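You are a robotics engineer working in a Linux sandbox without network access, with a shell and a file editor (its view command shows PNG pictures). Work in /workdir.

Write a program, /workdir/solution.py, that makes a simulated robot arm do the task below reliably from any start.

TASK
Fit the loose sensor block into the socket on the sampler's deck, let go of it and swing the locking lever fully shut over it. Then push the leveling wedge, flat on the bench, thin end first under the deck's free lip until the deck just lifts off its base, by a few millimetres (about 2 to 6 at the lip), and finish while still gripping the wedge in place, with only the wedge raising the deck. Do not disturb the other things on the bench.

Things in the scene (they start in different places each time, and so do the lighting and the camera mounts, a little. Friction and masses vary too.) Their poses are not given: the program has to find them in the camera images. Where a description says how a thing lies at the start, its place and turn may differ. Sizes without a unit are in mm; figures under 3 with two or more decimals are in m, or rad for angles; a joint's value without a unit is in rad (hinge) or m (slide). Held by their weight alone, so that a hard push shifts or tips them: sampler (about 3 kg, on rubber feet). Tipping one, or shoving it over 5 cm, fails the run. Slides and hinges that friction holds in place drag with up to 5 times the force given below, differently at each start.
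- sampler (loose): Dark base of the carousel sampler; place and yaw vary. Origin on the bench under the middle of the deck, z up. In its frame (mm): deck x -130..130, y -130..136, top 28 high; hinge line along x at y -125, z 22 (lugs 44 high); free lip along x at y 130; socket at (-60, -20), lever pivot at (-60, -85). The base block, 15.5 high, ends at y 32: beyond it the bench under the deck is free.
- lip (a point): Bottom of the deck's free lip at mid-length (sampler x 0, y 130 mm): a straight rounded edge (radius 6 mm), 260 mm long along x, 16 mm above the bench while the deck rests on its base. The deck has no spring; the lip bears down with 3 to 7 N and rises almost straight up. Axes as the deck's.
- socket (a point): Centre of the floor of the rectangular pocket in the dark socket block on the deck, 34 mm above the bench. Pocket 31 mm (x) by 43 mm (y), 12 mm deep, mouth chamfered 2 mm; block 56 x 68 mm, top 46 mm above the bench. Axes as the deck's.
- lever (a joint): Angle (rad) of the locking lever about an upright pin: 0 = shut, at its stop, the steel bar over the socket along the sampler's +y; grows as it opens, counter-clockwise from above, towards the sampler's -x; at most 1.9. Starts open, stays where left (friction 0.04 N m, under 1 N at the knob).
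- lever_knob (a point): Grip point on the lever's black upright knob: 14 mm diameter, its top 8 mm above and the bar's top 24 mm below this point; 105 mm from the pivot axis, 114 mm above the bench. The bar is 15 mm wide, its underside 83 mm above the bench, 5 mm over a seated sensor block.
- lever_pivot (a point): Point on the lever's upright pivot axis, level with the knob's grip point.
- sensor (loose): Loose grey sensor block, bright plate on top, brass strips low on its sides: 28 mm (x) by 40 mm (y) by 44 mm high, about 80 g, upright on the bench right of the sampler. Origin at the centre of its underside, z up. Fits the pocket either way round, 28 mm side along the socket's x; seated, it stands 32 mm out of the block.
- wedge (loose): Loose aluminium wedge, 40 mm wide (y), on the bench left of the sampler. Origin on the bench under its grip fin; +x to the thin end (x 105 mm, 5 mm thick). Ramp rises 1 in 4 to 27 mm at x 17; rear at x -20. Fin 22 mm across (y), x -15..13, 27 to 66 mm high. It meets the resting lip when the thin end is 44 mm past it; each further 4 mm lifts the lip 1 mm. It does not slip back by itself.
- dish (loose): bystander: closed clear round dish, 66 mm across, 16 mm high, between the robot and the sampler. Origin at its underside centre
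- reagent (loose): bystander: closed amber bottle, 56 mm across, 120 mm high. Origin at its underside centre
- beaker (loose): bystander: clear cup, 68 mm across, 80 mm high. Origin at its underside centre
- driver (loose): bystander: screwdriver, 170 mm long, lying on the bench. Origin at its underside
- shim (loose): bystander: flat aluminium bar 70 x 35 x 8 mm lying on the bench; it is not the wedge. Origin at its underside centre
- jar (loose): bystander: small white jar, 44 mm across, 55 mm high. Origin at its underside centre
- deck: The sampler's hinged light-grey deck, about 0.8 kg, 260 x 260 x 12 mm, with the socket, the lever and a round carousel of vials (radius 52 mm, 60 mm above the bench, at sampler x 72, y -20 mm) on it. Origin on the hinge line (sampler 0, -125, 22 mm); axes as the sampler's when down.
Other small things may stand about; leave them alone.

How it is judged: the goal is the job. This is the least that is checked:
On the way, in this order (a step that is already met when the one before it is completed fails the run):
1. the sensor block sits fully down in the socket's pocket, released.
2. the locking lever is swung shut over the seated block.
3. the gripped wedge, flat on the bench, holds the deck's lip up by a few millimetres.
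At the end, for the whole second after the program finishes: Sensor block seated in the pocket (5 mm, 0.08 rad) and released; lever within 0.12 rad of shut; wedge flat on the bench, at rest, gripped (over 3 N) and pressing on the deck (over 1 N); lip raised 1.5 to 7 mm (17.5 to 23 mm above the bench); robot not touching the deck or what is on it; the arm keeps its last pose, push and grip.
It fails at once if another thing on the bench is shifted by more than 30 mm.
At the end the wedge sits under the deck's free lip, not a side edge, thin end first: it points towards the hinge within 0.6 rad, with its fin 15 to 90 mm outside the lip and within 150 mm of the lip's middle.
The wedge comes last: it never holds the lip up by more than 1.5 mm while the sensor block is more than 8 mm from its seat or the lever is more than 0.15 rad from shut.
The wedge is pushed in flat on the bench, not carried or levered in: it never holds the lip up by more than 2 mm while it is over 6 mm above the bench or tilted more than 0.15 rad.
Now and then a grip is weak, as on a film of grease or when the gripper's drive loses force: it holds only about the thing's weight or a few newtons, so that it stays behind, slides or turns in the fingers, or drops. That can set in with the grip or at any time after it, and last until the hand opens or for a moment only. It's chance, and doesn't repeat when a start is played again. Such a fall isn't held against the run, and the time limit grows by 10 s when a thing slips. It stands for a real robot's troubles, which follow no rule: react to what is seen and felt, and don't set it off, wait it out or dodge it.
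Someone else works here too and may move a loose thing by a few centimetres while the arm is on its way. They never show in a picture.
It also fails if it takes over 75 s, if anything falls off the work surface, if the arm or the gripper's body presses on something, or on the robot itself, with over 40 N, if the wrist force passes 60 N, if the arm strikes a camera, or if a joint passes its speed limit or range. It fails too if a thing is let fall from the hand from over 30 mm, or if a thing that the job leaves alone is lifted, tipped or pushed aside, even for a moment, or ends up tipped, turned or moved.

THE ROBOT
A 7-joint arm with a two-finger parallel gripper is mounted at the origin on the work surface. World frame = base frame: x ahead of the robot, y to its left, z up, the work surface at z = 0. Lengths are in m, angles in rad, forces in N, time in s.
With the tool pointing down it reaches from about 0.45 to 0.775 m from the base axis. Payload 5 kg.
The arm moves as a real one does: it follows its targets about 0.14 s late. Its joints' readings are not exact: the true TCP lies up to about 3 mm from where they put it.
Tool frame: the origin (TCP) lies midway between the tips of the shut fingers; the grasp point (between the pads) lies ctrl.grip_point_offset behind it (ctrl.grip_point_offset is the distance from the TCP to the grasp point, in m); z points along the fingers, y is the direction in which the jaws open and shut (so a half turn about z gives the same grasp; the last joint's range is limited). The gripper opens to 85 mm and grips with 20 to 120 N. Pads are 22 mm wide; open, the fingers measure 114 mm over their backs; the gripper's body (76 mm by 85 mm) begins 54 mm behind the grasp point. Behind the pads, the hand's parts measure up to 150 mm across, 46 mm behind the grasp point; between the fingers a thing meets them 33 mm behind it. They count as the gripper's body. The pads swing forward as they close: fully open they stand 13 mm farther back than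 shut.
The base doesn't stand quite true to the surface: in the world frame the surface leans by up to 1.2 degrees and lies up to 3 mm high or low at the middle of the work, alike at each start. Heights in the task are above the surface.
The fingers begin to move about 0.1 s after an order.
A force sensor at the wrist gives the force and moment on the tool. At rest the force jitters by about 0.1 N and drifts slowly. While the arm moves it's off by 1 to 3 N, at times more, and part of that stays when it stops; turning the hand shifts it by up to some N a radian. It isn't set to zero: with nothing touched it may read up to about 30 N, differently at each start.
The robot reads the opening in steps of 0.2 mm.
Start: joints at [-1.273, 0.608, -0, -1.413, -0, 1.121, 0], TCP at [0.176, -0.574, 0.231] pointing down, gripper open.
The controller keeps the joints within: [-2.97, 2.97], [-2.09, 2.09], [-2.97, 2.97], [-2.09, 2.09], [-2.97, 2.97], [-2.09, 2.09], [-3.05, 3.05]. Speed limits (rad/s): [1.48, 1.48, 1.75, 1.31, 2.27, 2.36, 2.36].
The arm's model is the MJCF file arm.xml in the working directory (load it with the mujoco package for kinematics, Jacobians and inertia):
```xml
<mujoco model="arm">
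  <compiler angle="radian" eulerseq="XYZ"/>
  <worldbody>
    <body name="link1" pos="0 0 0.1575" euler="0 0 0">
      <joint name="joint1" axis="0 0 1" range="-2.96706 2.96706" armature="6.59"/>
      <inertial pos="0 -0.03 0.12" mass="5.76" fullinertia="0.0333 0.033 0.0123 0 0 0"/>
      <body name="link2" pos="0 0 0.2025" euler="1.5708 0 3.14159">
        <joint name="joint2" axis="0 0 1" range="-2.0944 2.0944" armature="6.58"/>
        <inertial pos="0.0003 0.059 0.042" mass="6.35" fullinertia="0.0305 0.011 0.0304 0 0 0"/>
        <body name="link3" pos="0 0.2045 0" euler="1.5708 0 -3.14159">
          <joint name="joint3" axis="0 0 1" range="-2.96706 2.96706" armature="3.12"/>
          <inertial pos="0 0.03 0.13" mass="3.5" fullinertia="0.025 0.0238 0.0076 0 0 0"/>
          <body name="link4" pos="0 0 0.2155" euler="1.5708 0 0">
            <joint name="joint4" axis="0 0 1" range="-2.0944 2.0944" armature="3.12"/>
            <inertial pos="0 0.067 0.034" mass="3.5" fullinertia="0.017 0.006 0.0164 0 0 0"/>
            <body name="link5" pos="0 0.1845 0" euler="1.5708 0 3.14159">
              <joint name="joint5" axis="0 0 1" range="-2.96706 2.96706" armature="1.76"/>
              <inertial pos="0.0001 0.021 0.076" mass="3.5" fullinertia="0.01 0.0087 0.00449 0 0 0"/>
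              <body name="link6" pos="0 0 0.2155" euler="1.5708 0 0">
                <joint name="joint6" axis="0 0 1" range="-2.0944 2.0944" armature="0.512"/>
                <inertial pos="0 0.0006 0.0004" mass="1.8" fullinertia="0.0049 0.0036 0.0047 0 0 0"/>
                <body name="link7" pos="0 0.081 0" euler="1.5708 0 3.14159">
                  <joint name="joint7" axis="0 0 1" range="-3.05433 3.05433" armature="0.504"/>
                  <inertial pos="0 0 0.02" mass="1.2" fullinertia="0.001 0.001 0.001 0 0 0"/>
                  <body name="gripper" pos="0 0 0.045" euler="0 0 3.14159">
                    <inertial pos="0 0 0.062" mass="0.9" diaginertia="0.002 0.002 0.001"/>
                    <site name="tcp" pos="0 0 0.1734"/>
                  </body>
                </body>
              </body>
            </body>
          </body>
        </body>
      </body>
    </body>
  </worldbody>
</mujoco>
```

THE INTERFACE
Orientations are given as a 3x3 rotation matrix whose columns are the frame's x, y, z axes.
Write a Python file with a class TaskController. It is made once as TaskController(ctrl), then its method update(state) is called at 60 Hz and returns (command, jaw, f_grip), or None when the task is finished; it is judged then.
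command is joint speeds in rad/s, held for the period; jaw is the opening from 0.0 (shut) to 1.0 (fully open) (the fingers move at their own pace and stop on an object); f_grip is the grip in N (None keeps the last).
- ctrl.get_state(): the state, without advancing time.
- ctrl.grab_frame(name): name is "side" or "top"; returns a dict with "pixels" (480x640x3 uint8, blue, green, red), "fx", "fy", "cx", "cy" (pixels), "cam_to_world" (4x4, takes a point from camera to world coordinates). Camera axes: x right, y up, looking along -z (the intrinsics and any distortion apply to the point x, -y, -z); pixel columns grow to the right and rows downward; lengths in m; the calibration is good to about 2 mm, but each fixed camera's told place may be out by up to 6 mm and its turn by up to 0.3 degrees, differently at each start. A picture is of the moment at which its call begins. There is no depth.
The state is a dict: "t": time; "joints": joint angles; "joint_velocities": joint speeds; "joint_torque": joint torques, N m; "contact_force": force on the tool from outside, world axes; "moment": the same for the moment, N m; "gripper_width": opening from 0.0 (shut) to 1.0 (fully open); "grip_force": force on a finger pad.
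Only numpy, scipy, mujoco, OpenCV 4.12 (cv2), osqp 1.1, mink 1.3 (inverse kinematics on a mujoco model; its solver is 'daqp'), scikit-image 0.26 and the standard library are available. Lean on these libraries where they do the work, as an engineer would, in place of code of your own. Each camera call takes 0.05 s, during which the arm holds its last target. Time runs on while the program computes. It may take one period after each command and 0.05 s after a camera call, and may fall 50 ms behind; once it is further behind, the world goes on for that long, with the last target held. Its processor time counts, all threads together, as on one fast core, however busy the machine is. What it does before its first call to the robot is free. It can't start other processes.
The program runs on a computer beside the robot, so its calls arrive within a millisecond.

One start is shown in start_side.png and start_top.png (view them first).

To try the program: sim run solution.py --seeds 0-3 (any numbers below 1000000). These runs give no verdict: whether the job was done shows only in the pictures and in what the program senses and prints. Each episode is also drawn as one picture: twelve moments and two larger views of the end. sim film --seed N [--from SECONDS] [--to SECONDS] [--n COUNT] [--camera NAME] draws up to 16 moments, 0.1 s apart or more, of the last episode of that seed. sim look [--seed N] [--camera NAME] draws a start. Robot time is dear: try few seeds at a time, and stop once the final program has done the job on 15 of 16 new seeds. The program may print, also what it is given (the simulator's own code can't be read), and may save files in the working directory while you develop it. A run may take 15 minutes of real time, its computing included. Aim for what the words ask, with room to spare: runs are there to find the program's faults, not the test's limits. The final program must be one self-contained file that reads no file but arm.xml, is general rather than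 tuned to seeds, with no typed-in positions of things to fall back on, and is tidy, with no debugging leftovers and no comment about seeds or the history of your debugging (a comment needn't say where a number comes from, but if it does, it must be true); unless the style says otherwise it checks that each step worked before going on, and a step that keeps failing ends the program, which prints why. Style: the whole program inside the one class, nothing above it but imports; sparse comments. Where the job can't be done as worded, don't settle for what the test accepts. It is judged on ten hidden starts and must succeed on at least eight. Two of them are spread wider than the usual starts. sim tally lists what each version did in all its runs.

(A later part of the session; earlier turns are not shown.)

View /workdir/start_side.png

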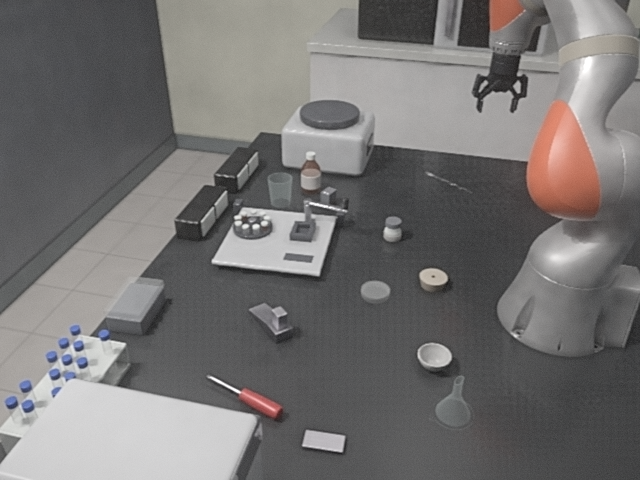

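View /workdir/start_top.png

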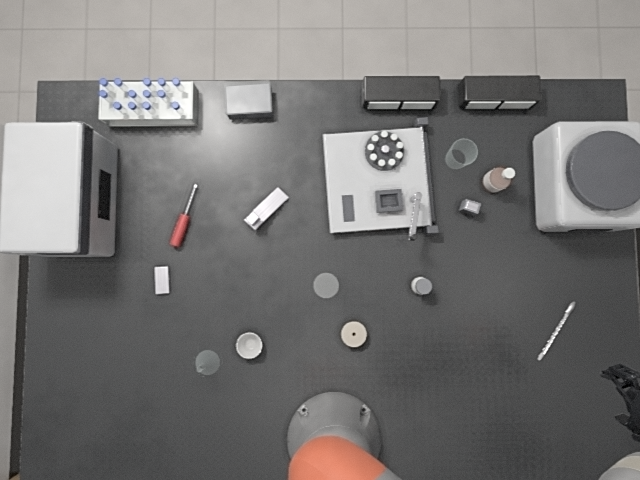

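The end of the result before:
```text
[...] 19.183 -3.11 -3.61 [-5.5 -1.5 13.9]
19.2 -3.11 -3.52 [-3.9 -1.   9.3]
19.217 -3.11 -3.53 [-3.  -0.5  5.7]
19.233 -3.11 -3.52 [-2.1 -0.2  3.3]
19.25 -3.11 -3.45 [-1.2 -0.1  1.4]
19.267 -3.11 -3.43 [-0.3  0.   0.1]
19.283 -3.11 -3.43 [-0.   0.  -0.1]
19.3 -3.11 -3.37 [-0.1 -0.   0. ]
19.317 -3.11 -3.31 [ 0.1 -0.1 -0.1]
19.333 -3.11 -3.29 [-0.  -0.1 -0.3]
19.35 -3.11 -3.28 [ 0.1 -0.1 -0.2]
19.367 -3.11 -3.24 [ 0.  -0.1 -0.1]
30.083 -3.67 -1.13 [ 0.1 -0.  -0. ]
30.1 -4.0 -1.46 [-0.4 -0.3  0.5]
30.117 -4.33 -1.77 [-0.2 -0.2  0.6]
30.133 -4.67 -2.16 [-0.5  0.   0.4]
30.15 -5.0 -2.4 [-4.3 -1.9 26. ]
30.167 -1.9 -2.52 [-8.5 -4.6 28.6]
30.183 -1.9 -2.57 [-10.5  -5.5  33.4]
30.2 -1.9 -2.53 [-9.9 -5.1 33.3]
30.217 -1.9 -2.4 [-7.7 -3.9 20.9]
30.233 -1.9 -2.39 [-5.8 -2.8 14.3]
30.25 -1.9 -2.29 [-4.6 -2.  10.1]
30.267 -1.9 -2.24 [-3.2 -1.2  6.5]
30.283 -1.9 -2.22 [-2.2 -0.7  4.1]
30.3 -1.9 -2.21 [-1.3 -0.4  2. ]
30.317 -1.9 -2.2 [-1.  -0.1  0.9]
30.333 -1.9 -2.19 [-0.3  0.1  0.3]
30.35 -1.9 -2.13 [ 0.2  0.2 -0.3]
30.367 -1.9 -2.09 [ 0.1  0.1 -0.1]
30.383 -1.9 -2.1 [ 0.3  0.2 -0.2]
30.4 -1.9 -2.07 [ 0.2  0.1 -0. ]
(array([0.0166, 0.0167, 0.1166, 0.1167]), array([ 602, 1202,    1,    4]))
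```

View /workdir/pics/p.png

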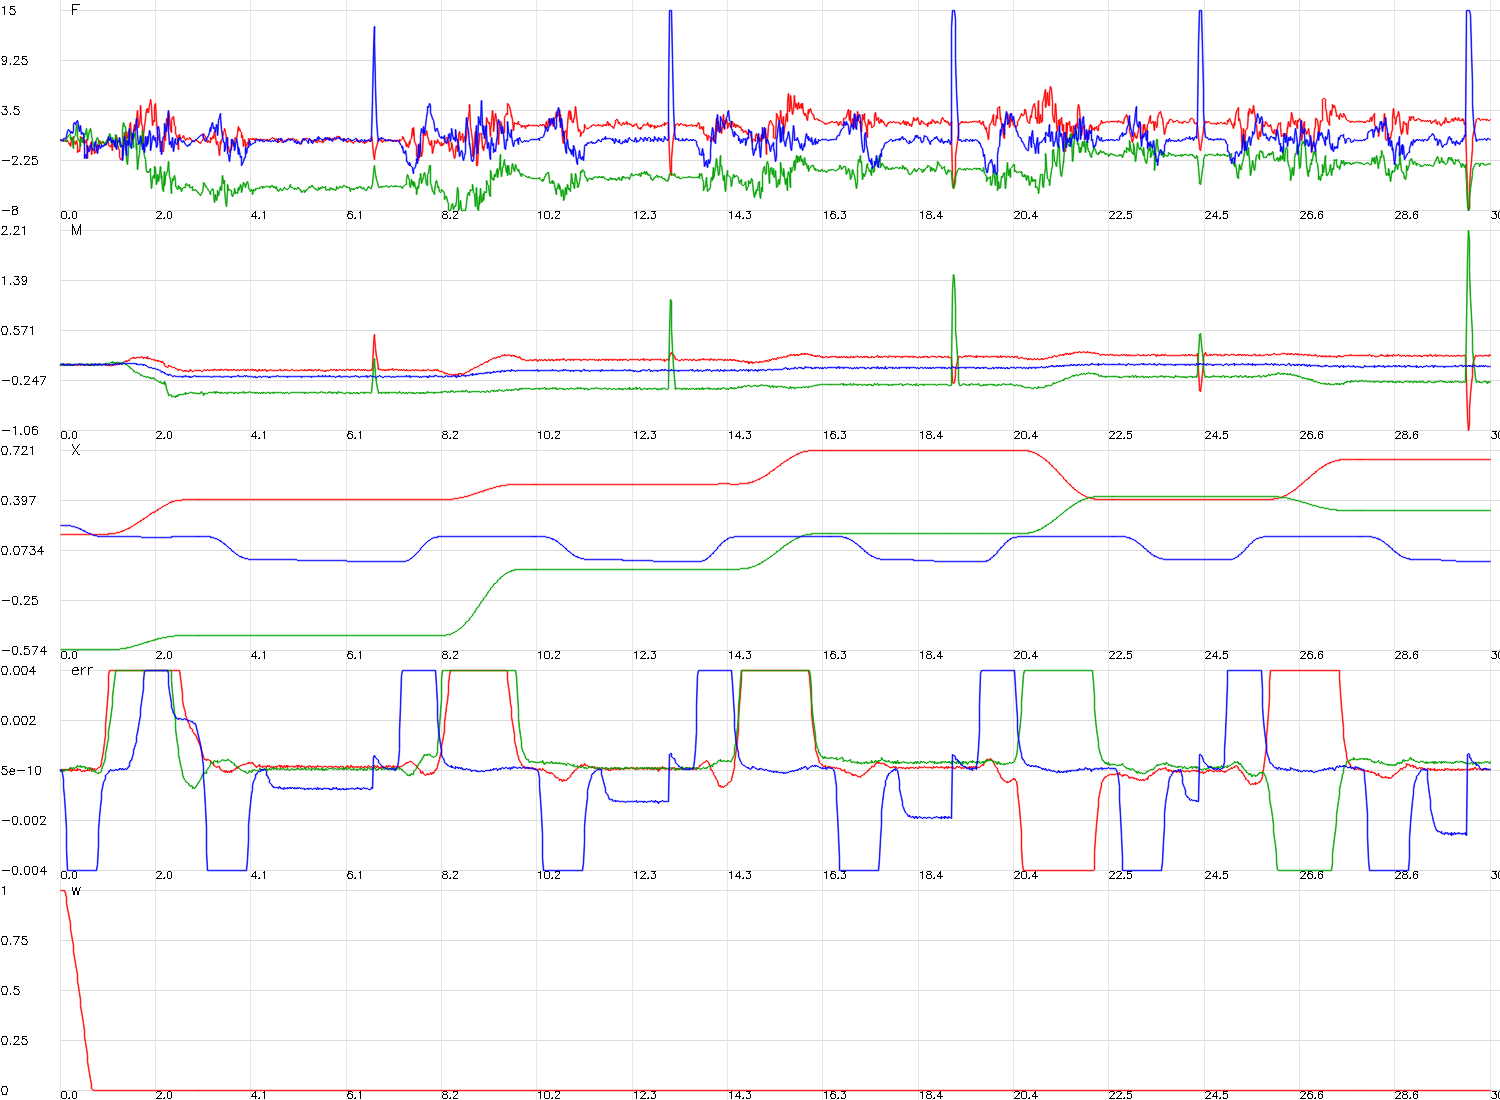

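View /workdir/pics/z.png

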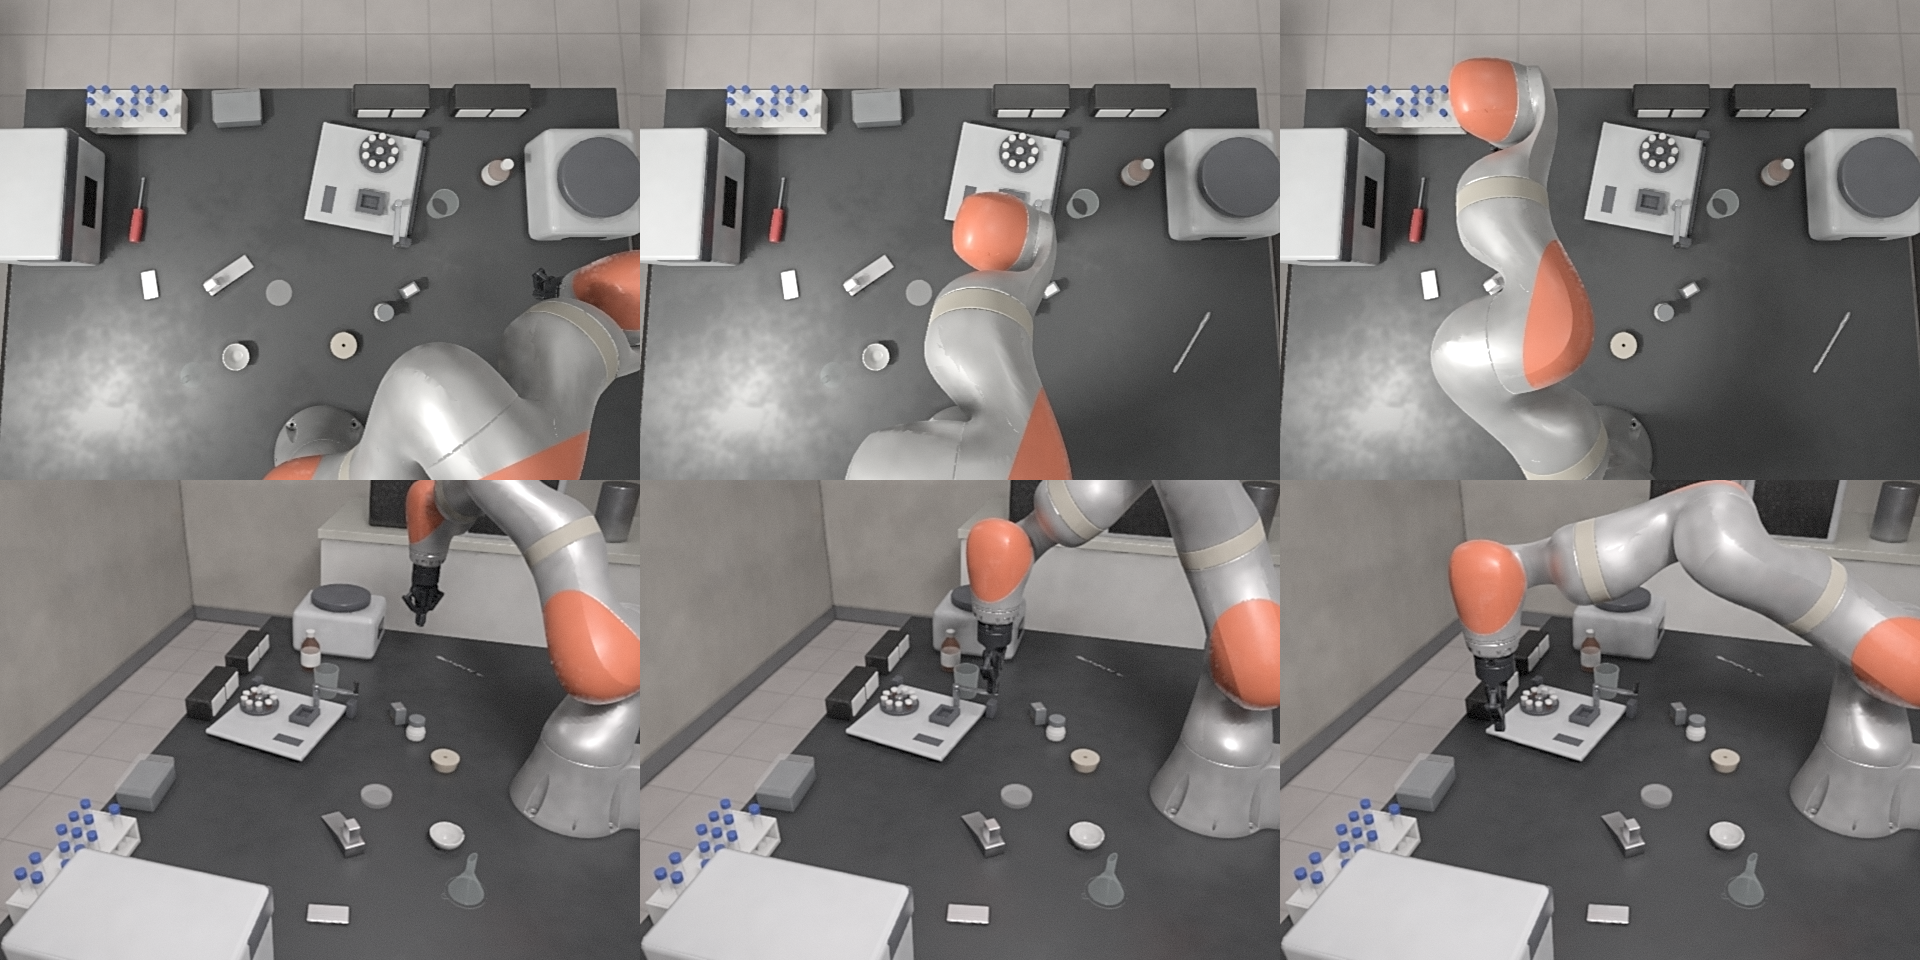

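```bash
cd /workdir; cat > rect.py <<'E'
import pickle,cv2,numpy as np
from scipy.spatial.transform import Rotation as Rot
B=np.eye(4);B[:3,:3]=Rot.from_rotvec([.0027,.0135,0]).as_matrix();B[2,3]=.00565
def cam(f):
    K=np.array([[f['fx'],0,f['cx']],[0,f['fy'],f['cy']],[0,0,1]])
    return K@np.diag([1,-1,-1])@(np.linalg.inv(f['cam_to_world'])@B)[:3]
def rect(f,pose,z,xr,yr,s):
    M=cam(f);xs=np.arange(*xr,s);ys=np.arange(*yr,s);X,Y=np.meshgrid(xs,ys)
    c,sn=np.cos(pose[2]),np.sin(pose[2])
    h=np.stack([pose[0]+c*X-sn*Y,pose[1]+sn*X+c*Y,0*X+z,0*X+1],-1)@M.T
    return cv2.remap(f['pixels'],(h[...,0]/h[...,2]).astype('f4'),(h[...,1]/h[...,2]).astype('f4'),cv2.INTER_CUBIC)
if __name__=='__main__':
  acc={28:[],46:[],90:[]}
  for i in range(24):
    f=pickle.load(open(f'data/s{i}.pkl','rb'))['top'][0]
    im=rect(f,(0,0,0),.028,(.4,.92),(-.32,.32),.001)
    g=cv2.cvtColor(im,cv2.COLOR_BGR2GRAY);m=(g>150).astype('u1');m=cv2.morphologyEx(m,cv2.MORPH_OPEN,np.ones((25,25)))
    c=max(cv2.findContours(m,0,1)[0],key=cv2.contourArea);(cx,cy),(w,h),a=cv2.minAreaRect(c)
    if a>45:a-=90;w,h=h,w
    a=np.radians(a);p=np.array([.4+cx/1e3,-.32+cy/1e3])+np.array([-np.sin(a),np.cos(a)])*(h/2e3-.136)
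    print(i,p.round(3),round(a,3),round(w),round(h))
    if abs(w-260)<4:
      for z in acc: acc[z].append(rect(f,(*p,a),z/1e3,(-.2,.15),(-.16,.15),.0005))
  ims=[np.median(acc[z],0).astype('u1') for z in acc]
  for im in ims:
    for k in range(0,700,100): cv2.line(im,(k,0),(k,620),(0,255,255)); cv2.line(im,(0,k+20),(700,k+20),(0,255,255))
  cv2.imwrite('pics/z.png',np.hstack(ims))
E
python rect.py
python - <<'E'
import pickle,cv2,numpy as np
def L(i,n): return pickle.load(open(f'/workdir/data/s{i}.pkl','rb'))[n][0]['pixels']
wp={0:(148,225),1:(175,190),2:(108,262),3:(120,218),4:(151,218),5:(157,185),6:(117,258),8:(116,244),12:(80,198),13:(78,198),15:(87,217),18:(163,180)}
ims=[cv2.resize(L(i,'top')[v+50-35:v+50+35,u+80-35:u+80+35],None,fx=4,fy=4,interpolation=cv2.INTER_CUBIC) for i,(u,v) in wp.items()]
cv2.imwrite('/workdir/pics/z2.png',np.vstack([np.hstack(ims[j*6:j*6+6]) for j in range(2)]))
E
```

View /workdir/pics/z.png

View /workdir/pics/z2.png

```text
0 [ 0.693 -0.111] -0.196 263 264
1 [ 0.549 -0.103] 0.175 262 263
2 [ 0.578 -0.118] -0.168 263 265
3 [ 0.582 -0.139] 0.032 260 263
4 [0.642 0.05 ] -0.172 260 261
5 [ 0.617 -0.071] -0.09 260 262
6 [ 0.599 -0.062] -0.05 261 263
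7 [0.652 0.044] -0.112 262 264
8 [0.601 0.02 ] 0.111 261 265
9 [ 0.648 -0.016] 0.105 261 264
10 [ 0.693 -0.032] -0.142 260 262
11 [ 0.626 -0.137] -0.187 262 263
12 [0.587 0.081] -0.132 262 265
13 [0.648 0.042] -0.096 262 265
14 [ 0.586 -0.044] 0.139 263 265
15 [ 0.637 -0.04 ] -0.185 263 267
16 [ 0.68  -0.001] -0.061 262 264
17 [ 0.625 -0.164] -0.053 260 262
18 [0.639 0.008] -0.167 260 262
19 [0.611 0.01 ] -0.173 263 265
20 [ 0.562 -0.072] 0.011 260 264
21 [ 0.683 -0.116] -0.167 261 265
22 [0.649 0.053] 0.055 261 265
23 [ 0.611 -0.062] -0.159 263 265
```

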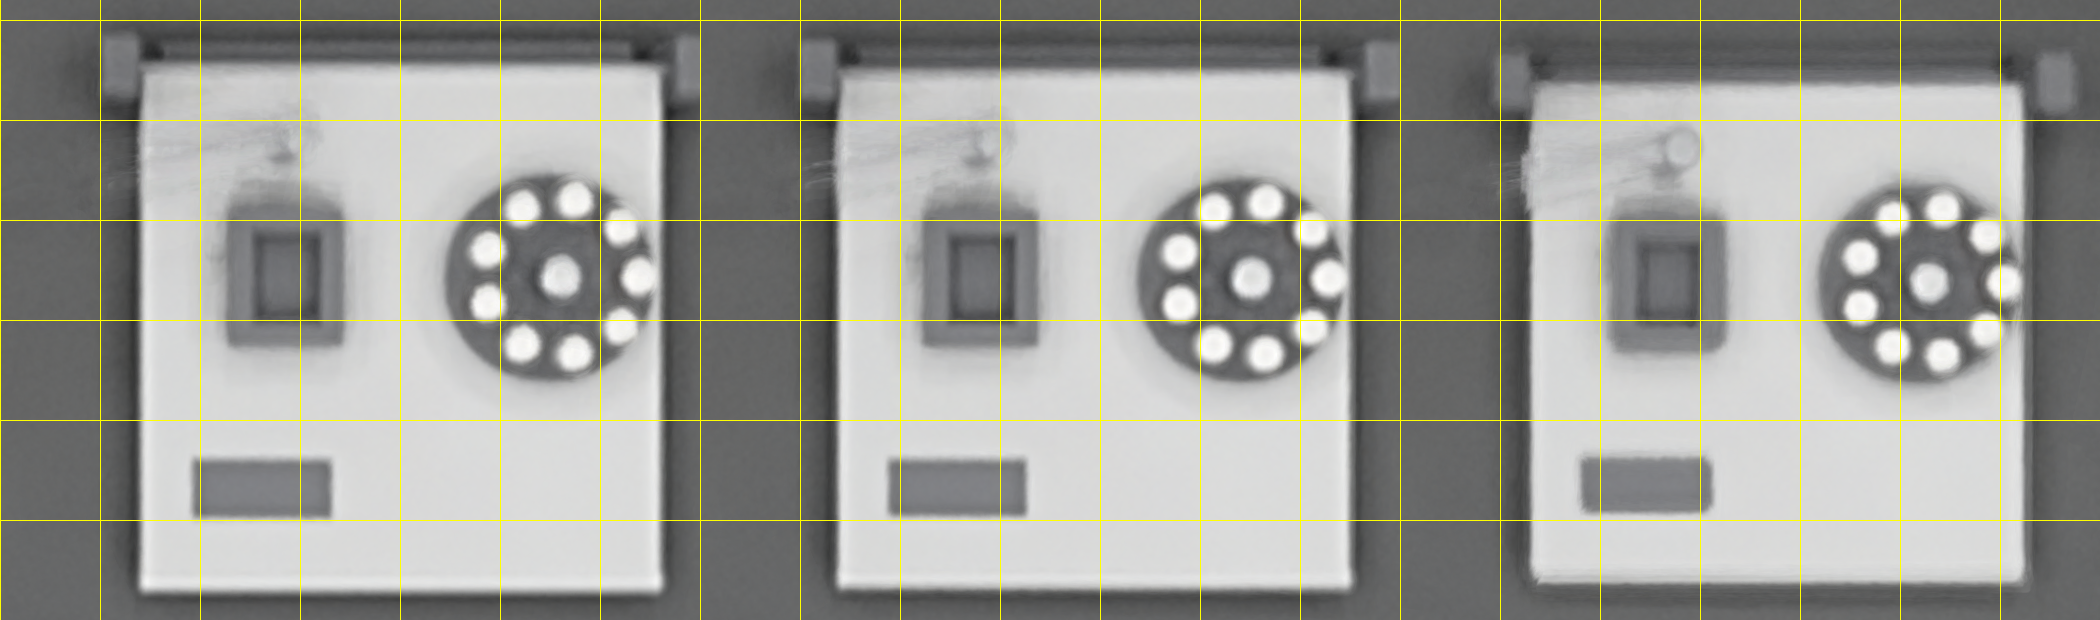

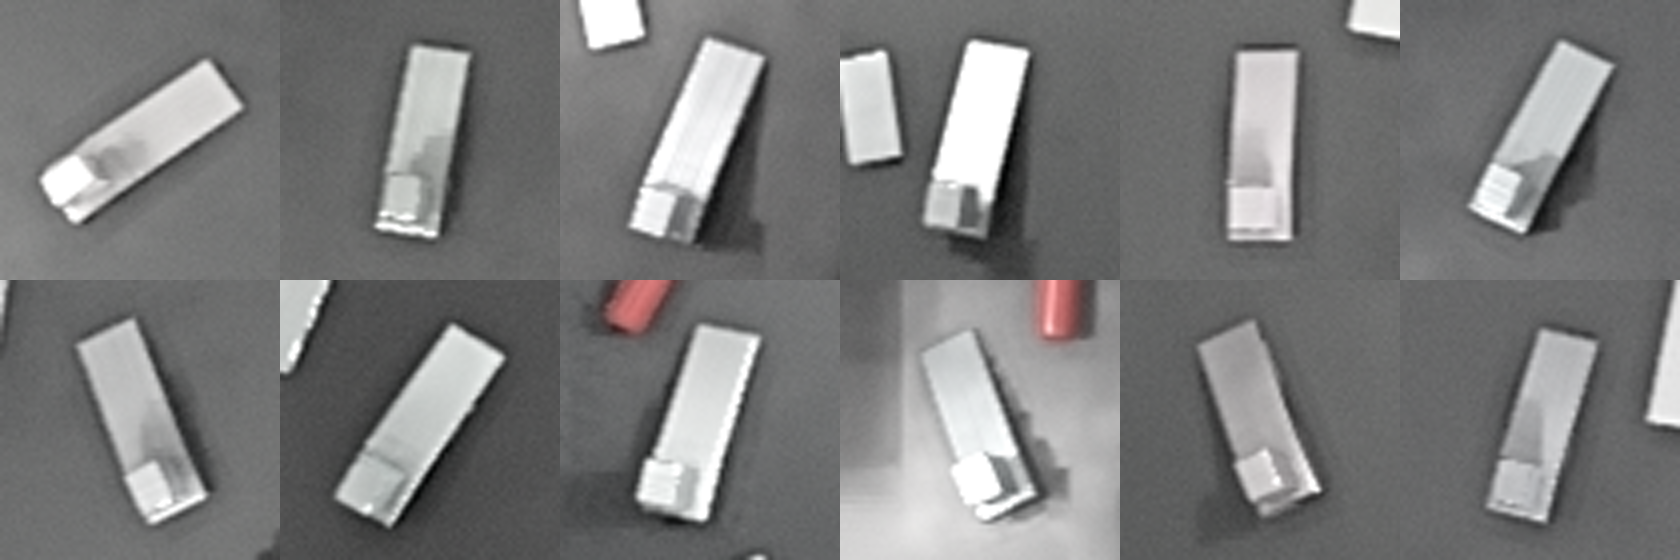

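```bash
cd /workdir; cat > vis.py <<'E'
import cv2, mujoco, numpy as np
from scipy.spatial.transform import Rotation
class V:
    LEAN = (0.0027, 0.0135, 0.0)
    RISE = 0.00565
    def __init__(self):
        cv2.setNumThreads(1)
        self.model = mujoco.MjModel.from_xml_path("arm.xml")
        self.data = mujoco.MjData(self.model)
        self.bench = np.eye(4)
        self.bench[:3, :3] = Rotation.from_rotvec(self.LEAN).as_matrix()
        self.bench[2, 3] = self.RISE
        self.shift = {"top": np.zeros(2), "side": np.zeros(2)}
        self.build_shapes()

    # Shapes are rows of edge samples: point, tangent, both face normals, outline-only flag.

    @staticmethod
    def edge(a, b, n1, n2, step, outline=False):
        a, b = np.array(a, float), np.array(b, float)
        count = max(1, round(np.linalg.norm(b - a) / step))
        points = a + np.outer((np.arange(count) + 0.5) / count, b - a)
        rest = np.r_[(b - a) / count / 1000, n1, n2, outline]
        return np.c_[points / 1000, np.tile(rest, (count, 1))]

    def prism(self, profile, y0, y1, step):
        """Anticlockwise (x, z) profile in mm, extruded along y."""
        p = np.array(profile, float)
        d = np.roll(p, -1, 0) - p
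        normals = np.c_[d[:, 1], 0 * d[:, 0], -d[:, 0]]
        rows = []
        for i, ((x, z), (dx, dz)) in enumerate(zip(p, d)):
            rows.append(self.edge((x, y0, z), (x, y1, z), normals[i], normals[i - 1], step))
            for y, side in ((y0, -1), (y1, 1)):
                rows.append(self.edge((x, y, z), (x + dx, y, z + dz), normals[i], (0, side, 0), step))
        return np.vstack(rows)

    def box(self, x0, x1, y0, y1, z0, z1, step):
        return self.prism([(x0, z0), (x1, z0), (x1, z1), (x0, z1)], y0, y1, step)

    def loop(self, corners, z, step):
        up = (0, 0, 1)
        return np.vstack([self.edge((*a, z), (*b, z), up, up, step)
                          for a, b in zip(corners, np.roll(corners, -1, 0))])

    def plate(self, x0, x1, y0, y1, z, step):
        return self.loop([(x0, y0), (x1, y0), (x1, y1), (x0, y1)], z, step)

    def cylinder(self, r0, r1, z0, z1, x=0, y=0):
        turn = np.arange(16) * np.pi / 8
        ring = np.c_[np.cos(turn), np.sin(turn)]
        faces = np.c_[np.cos(turn + np.pi / 16), np.sin(turn + np.pi / 16), 0 * turn]
        rows = [self.loop(ring * r1 + (x, y), z1, 20)]
        for i in range(16):
            foot, head = (*(ring[i] * r0 + (x, y)), z0), (*(ring[i] * r1 + (x, y)), z1)
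            rows.append(self.edge(foot, (*(ring[(i + 1) % 16] * r0 + (x, y)), z0), faces[i], faces[i], 20))
            rows.append(self.edge(foot, head, faces[i], faces[i - 1], 10, True))
        return np.vstack(rows)

    def build_shapes(self):
        up = (0, 0, 1)
        deck = [self.edge((-130, 135, 19), (130, 135, 19), up, up, 12),
                self.edge((-130, -128, 28), (130, -128, 28), up, up, 20),
                self.plate(-104.5, -34.5, 69.5, 99.5, 28, 10),
                self.box(-88, -32, -54, 14, 28, 46, 12)]
        for x in (-130, 130):
            deck.append(self.edge((x, -60, 28), (x, 130, 28), up, up, 12))
        self.shapes = {
            "deck": np.vstack(deck),
            "sensor": np.vstack([self.box(-14, 14, -20, 20, 0, 44, 7), self.plate(-10, 10, -16, 16, 44, 7)]),
            "wedge": np.vstack([self.prism([(-20, 0), (105, 0), (105, 5), (17, 27), (-20, 27)], -20, 20, 9),
                                self.box(-15, 13, -11, 11, 27, 66, 9)]),
            "lever": np.vstack([self.box(-7.5, 7.5, 10, 112, 83, 90, 6), self.cylinder(7, 7, 90, 122, 0, 105)]),
            "beaker": self.cylinder(29, 34, 0, 80),
            "jar": np.vstack([self.cylinder(22, 22, 0, 35), self.cylinder(19, 19, 44, 55)]),
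            "reagent": np.vstack([self.cylinder(28, 28, 0, 75), self.cylinder(14, 14, 104, 120)]),
        }

    def view(self, name, frame, joints):
        grey = cv2.cvtColor(frame["pixels"], cv2.COLOR_BGR2GRAY).astype(np.float32)
        smooth = cv2.GaussianBlur(grey, (0, 0), 0.7)
        gx, gy = (cv2.Scharr(smooth, cv2.CV_32F, *axis, scale=1 / 32) for axis in ((1, 0), (0, 1)))
        power = gx * gx + gy * gy
        norm = (np.sqrt(power) + 0.04 * smooth + 2) ** -2
        field = cv2.merge([(gx * gx - gy * gy) * norm, 2 * gx * gy * norm])
        du, dv = self.shift[name]
        k = np.array([[frame["fx"], 0, frame["cx"] + du], [0, frame["fy"], frame["cy"] + dv], [0, 0, 1]])
        to_camera = np.linalg.inv(frame["cam_to_world"]) @ self.bench
        view = {"grey": grey, "P": k @ np.diag([1, -1, -1]) @ to_camera[:3], "eye": np.linalg.inv(to_camera)[:3, 3],
                "field": [field, cv2.GaussianBlur(field, (0, 0), 1.2), cv2.GaussianBlur(field, (0, 0), 2.5)]}
        view["clear"] = np.ones(grey.shape,np.uint8)
        return view

    @staticmethod
    def project(view, points):
        h = points @ view["P"][:, :3].T + view["P"][:, 3]
        return h[..., :2] / h[..., 2:]

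    @staticmethod
    def turn(yaw):
        c, s = np.cos(yaw), np.sin(yaw)
        return np.array([[c, -s, 0], [s, c, 0], [0, 0, 1]])

    def visible(self, shape, view, pose):
        """Edge samples seen at a pose: offsets, pixels, doubled normal direction, weight."""
        rot = self.turn(pose[2]).T
        offsets = shape[:, :3] @ rot
        points = offsets + (pose[0], pose[1], 0)
        ray = (view["eye"] - points) @ rot.T
        a, b = (np.einsum("ij,ij->i", shape[:, i:i + 3], ray) > 0 for i in (6, 9))
        pixels = self.project(view, points)
        along = self.project(view, points + shape[:, 3:6] @ rot) - pixels
        u, v = np.clip(pixels.round().astype(int), 0, (639, 479)).T
        keep = np.where(shape[:, 12] > 0, a ^ b, a | b) & (view["clear"][v, u] > 0)
        along = along[keep]
        angle = 2 * np.arctan2(along[:, 0], -along[:, 1])
        return offsets[keep], pixels[keep], np.c_[np.cos(angle), np.sin(angle)], np.linalg.norm(along, axis=1)

    def scores(self, shape, views, places, yaw, blur):
        """Edge agreement of a shape at each of the places, at one yaw."""
        total, length = np.zeros(len(places)), 1e-9
        for view in views:
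            offsets, _, normal, weight = self.visible(shape, view, (*places.mean(0), yaw))
            if len(weight) == 0:
                continue
            p = view["P"]
            a, b = np.float32(places @ p[:, :2].T + p[:, 3]), np.float32(offsets @ p[:, :3].T)
            u, v, w = (a[:, i, None] + b[:, i] for i in range(3))
            seen = cv2.remap(view["field"][blur], u / w, v / w, cv2.INTER_LINEAR)
            total += seen.reshape(len(places), -1) @ np.float32(normal * weight[:, None]).ravel()
            length += weight.sum()
        return total / length

    @staticmethod
    def grid(low, high, step):
        axes = [np.arange(a, b + step / 2, step) for a, b in zip(low, high)]
        return np.stack(np.meshgrid(*axes), -1).reshape(-1, 2)

    def best(self, shape, views, places, yaws, blur):
        table = np.array([self.scores(shape, views, places, yaw, blur) for yaw in yaws])
        return np.c_[places, np.asarray(yaws)[table.argmax(0)]], table.max(0)

    def refine(self, shape, views, pose, steps, turns=True):
        size = np.linalg.norm(shape[:, :2] - shape[:, :2].mean(0), axis=1).max()
        for step in steps:
            yaws = pose[2] + np.arange(-2, 3) * step / size if turns else pose[2:]
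            poses, score = self.best(shape, views, self.grid(pose[:2] - 3 * step, pose[:2] + 3 * step, step), yaws, int(step > 0.0016))
            pose = poses[score.argmax()]
        return pose, score.max()

    def search(self, name, views, places, yaws, blur=1, count=6):
        """Best poses of a shape: coarse over the places in the first view, then refined in all."""
        shape = self.shapes[name]
        poses, score = self.best(shape[::2], views[:1], places, yaws, blur)
        found = []
        for _ in range(count):
            pose = poses[score.argmax()]
            score[np.linalg.norm(places - pose[:2], axis=1) < 0.015] = -1
            for flip in ((0,1) if name=='wedge' else (0,)):
                if flip: pose=np.r_[pose[:2]+.085*self.turn(pose[2])[:2,0],pose[2]+np.pi]
                found.append(self.refine(shape, views, pose, (0.003, 0.0015), len(yaws) > 1))
        found.sort(key=lambda f: -f[1])
        self.dbg=found
        return self.refine(shape, views, found[0][0], (0.001, 0.0005), len(yaws) > 1)

    def align_side(self, view, deck):
        _, pixels, normal, weight = self.visible(self.shapes["deck"], view, deck)
        shift = np.zeros(2)
        for step, blur in ((1, 1), (0.15, 0)):
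            shifts = shift + self.grid((-10, -10), (10, 10), 1) * step
            seen = cv2.remap(view["field"][blur], np.float32(pixels + shifts[:, None]), None, cv2.INTER_LINEAR)
            shift = shifts[np.einsum("spk,pk,p->s", seen, normal, weight).argmax()]
        self.shift["side"] += shift
        view["P"][:2] += np.outer(shift, view["P"][2])
E
cat > tv.py <<'E'
import pickle,time,sys,cv2,numpy as np
from vis import V
def draw(v,im,shape,view,pose,col,k):
    _,px,_,_=v.visible(shape,view,pose)
    for p in px: cv2.circle(im,tuple(((p+.5)*k).astype(int)),1,col,-1)
def second(v):
    b=v.dbg[0][0]; return max([s for p,s in v.dbg if np.linalg.norm(p[:2]-b[:2])>.02]+[0])
out=[]
for i in range(24):
    d=pickle.load(open(f'data/s{i}.pkl','rb'));v=V();T=[time.process_time()]
    top,side=(v.view(n,d[n][0],None) for n in('top','side'));T.append(time.process_time())
    deck,sd=v.search('deck',[top],v.grid((.42,-.32),(.82,.25),.008),np.arange(-.75,.76,.06),2,2)
    v.align_side(side,deck);ds=v.refine(v.shapes['deck'],[side],deck,(.001,.0005));T.append(time.process_time())
    vs=[top,side]
    pl=v.grid((.25,-.6),(.8,deck[1]-.1),.004);l=(pl-deck[:2])@v.turn(deck[2])[:2,:2];pl=pl[np.abs(l).max(1)>.145]
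    se,ss=v.search('sensor',vs,pl,np.arange(12)*np.pi/12);s2=second(v);T.append(time.process_time())
    pl=v.grid((.25,deck[1]+.1),(.8,.62),.006)
    we,ws=v.search('wedge',vs,pl,np.arange(48)*np.pi/24,1,4);w2=second(v);T.append(time.process_time())
    piv=deck[:2]+v.turn(deck[2])[:2,:2]@(-.06,-.085)
    A=np.arange(-.1,2,.02);sc=np.array([v.scores(v.shapes['lever'],vs,piv[None],deck[2]+a,0)[0] for a in A]);a=A[sc.argmax()];T.append(time.process_time())
    ob={}
    for n in('beaker','jar','reagent'):
        pl=v.grid((.25,-.6),(.85,0),.005);l=(pl-deck[:2])@v.turn(deck[2])[:2,:2];pl=pl[(np.abs(l).max(1)>.145)&(np.linalg.norm(pl-se[:2],axis=1)>.035)]
        ob[n]=(*v.search(n,vs,pl,[0.],1,4),second(v))
    T.append(time.process_time())
    print(i,'deck %.2f'%sd,v.shift['side'].round(1),((ds[0]-deck)*1e3).round(1),'%.2f'%ds[1],'| sens',se.round(2),'%.2f/%.2f'%(ss,s2),'| wedge',we.round(2),'%.2f/%.2f'%(ws,w2),'| lev %.2f %.2f/%.2f'%(a,sc.max(),sc[abs(A-a)>.25].max()),' '.join('%.2f/%.2f'%o[1:] for o in ob.values()))
    row=[]
    for n,w in zip(('top','side'),vs):
        im=cv2.resize(d[n][0]['pixels'],None,fx=3,fy=3,interpolation=cv2.INTER_CUBIC)
        for nm,p in [('deck',deck),('sensor',se),('wedge',we),('lever',(*piv,deck[2]+a))]+[(k,o[0]) for k,o in ob.items()]: draw(v,im,v.shapes[nm],w,p,(0,0,255),3)
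        cv2.imwrite(f'pics/v{i}_{n}.png',im[330:1050,360:1650] if n=='top' else im[400:1250,500:1400])
print(np.diff(T).round(2))
E
OMP_NUM_THREADS=1 python tv.py
```

View /workdir/pics/v3_top.png

View /workdir/pics/v3_side.png

```text
0 deck 0.62 [3.  2.7] [-0.5  0.   4.7] 0.58 | sens [ 0.41 -0.22  0.5 ] 0.42/0.22 | wedge [0.42 0.27 5.35] 0.43/0.24 | lev 1.68 0.17/0.06 0.41/0.33 0.38/0.20 0.33/0.19
1 deck 0.63 [-1.3 -2.2] [-0.  -0.5  4.7] 0.65 | sens [ 0.37 -0.25  0.08] 0.45/0.24 | wedge [0.5  0.2  6.12] 0.43/0.26 | lev 1.44 0.24/0.08 0.41/0.34 0.38/0.17 0.29/0.19
2 deck 0.64 [-0.6  1.2] [0.5 0.5 9.3] 0.61 | sens [ 0.5  -0.38  2.16] 0.40/0.27 | wedge [0.31 0.36 5.98] 0.50/0.25 | lev 1.48 0.25/0.10 0.41/0.36 0.39/0.17 0.29/0.21
3 deck 0.63 [ 0.3 -1.2] [-0.   0.   2.3] 0.62 | sens [ 0.35 -0.26  2.64] 0.42/0.21 | wedge [0.39 0.36 6.14] 0.44/0.25 | lev 1.48 0.27/0.08 0.35/0.29 0.41/0.16 0.32/0.20
4 deck 0.61 [0.8 0.2] [-0.  0.  7.] 0.56 | sens [ 0.6  -0.24  2.84] 0.32/0.19 | wedge [0.42 0.26 6.31] 0.48/0.25 | lev 1.48 0.24/0.09 0.42/0.30 0.33/0.17 0.26/0.20
5 deck 0.64 [-0.7  0.8] [ 1.  0. 14.] 0.62 | sens [ 0.44 -0.4   2.11] 0.40/0.26 | wedge [0.51 0.24 5.83] 0.46/0.26 | lev 1.48 0.27/0.07 0.39/0.33 0.41/0.18 0.32/0.20
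6 deck 0.58 [-0.2 -0.3] [-0.  0. -7.] 0.64 | sens [ 0.46 -0.25  2.92] 0.35/0.19 | wedge [0.32 0.3  6.73] 0.39/0.21 | lev 1.26 0.26/0.09 0.48/0.26 0.31/0.20 0.30/0.18
7 deck 0.58 [-0.8  1. ] [-0.5  0.  -2.3] 0.62 | sens [ 0.37 -0.29  0.38] 0.38/0.22 | wedge [0.44 0.24 5.75] 0.46/0.27 | lev 1.40 0.23/0.09 0.33/0.31 0.38/0.16 0.30/0.17
8 deck 0.62 [ 1.7 -1.7] [0.5 0.  7. ] 0.63 | sens [ 0.5  -0.4   2.86] 0.35/0.24 | wedge [0.35 0.33 5.76] 0.49/0.25 | lev 1.36 0.23/0.06 0.38/0.28 0.34/0.16 0.31/0.21
9 deck 0.64 [0.7 4.7] [-0.   0.  11.7] 0.64 | sens [ 0.53 -0.35  0.28] 0.44/0.24 | wedge [0.47 0.33 5.93] 0.43/0.22 | lev 1.26 0.23/0.10 0.38/0.33 0.37/0.19 0.30/0.19
10 deck 0.62 [0.2 3. ] [-0.   0.5  2.3] 0.54 | sens [ 0.47 -0.34  0.38] 0.41/0.24 | wedge [0.47 0.26 5.61] 0.42/0.24 | lev 1.56 0.20/0.07 0.37/0.30 0.37/0.17 0.30/0.19
11 deck 0.63 [-5.  -1.3] [-0.  0.  0.] 0.56 | sens [ 0.49 -0.34  2.32] 0.30/0.19 | wedge [0.54 0.34 5.93] 0.41/0.19 | lev 1.58 0.23/0.08 0.46/0.25 0.33/0.14 0.36/0.22
12 deck 0.62 [-1.6 -2. ] [-0.  0.  7.] 0.59 | sens [ 0.49 -0.3   2.72] 0.42/0.25 | wedge [0.47 0.43 6.11] 0.44/0.18 | lev 1.32 0.26/0.11 0.29/0.23 0.32/0.17 0.32/0.18
13 deck 0.60 [ 5.6 -1.3] [0.5 0.  7. ] 0.61 | sens [ 0.48 -0.23  2.68] 0.40/0.25 | wedge [0.48 0.43 0.45] 0.33/0.20 | lev 1.32 0.22/0.06 0.43/0.32 0.37/0.20 0.28/0.21
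14 deck 0.59 [-1.7 -2. ] [-0.  -0.5  0. ] 0.64 | sens [ 0.53 -0.28  0.7 ] 0.32/0.23 | wedge [0.55 0.41 5.55] 0.46/0.28 | lev 1.60 0.29/0.10 0.21/0.18 0.36/0.15 0.31/0.15
15 deck 0.57 [1.8 0.8] [-0.   0.   2.3] 0.61 | sens [ 0.37 -0.29  2.86] 0.44/0.21 | wedge [0.41 0.41 0.47] 0.53/0.23 | lev 1.56 0.31/0.10 0.31/0.11 0.33/0.15 0.21/0.18
16 deck 0.62 [-3.8 -1. ] [-0.   0.   2.3] 0.63 | sens [ 0.46 -0.48  0.63] 0.39/0.22 | wedge [0.46 0.32 6.35] 0.52/0.23 | lev 1.34 0.22/0.09 0.29/0.18 0.33/0.17 0.28/0.17
17 deck 0.62 [-1.8 -3.6] [-0.  0.  0.] 0.62 | sens [ 0.37 -0.37  0.08] 0.47/0.22 | wedge [0.45 0.32 6.22] 0.42/0.27 | lev 1.30 0.23/0.11 0.38/0.30 0.38/0.16 0.35/0.19
18 deck 0.63 [0.4 2. ] [-0.  0.  0.] 0.59 | sens [ 0.57 -0.39 -0.08] 0.36/0.20 | wedge [0.49 0.25 6.06] 0.42/0.27 | lev 1.70 0.26/0.11 0.54/0.29 0.36/0.24 0.31/0.24
19 deck 0.62 [0.3 0. ] [-0.  0.  0.] 0.59 | sens [ 0.38 -0.41  0.04] 0.42/0.30 | wedge [0.32 0.37 5.98] 0.52/0.26 | lev 1.46 0.24/0.11 0.29/0.19 0.27/0.16 0.30/0.17
20 deck 0.63 [-2.7 -0.6] [-0.  0.  0.] 0.65 | sens [ 0.43 -0.48  0.32] 0.32/0.18 | wedge [0.4  0.32 5.7 ] 0.46/0.24 | lev 1.42 0.25/0.06 0.37/0.30 0.29/0.15 0.31/0.17
21 deck 0.59 [5.2 1.3] [-0.  -0.5  4.7] 0.61 | sens [ 0.57 -0.34  2.66] 0.33/0.17 | wedge [0.42 0.42 6.12] 0.40/0.20 | lev 1.78 0.24/0.08 0.32/0.31 0.35/0.16 0.26/0.18
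22 deck 0.60 [0.6 0.8] [-0.  0.  7.] 0.59 | sens [ 0.47 -0.36  0.46] 0.41/0.25 | wedge [0.39 0.37 6.13] 0.45/0.22 | lev 1.50 0.23/0.08 0.39/0.21 0.39/0.17 0.29/0.19
23 deck 0.59 [-0.8  0.7] [-0.  0.  7.] 0.61 | sens [ 0.56 -0.33  2.52] 0.37/0.22 | wedge [0.56 0.25 5.97] 0.48/0.26 | lev 1.26 0.21/0.08 0.18/0.14 0.38/0.12 0.26/0.15
[0.02 0.09 0.1  0.32 0.02 0.04]
```

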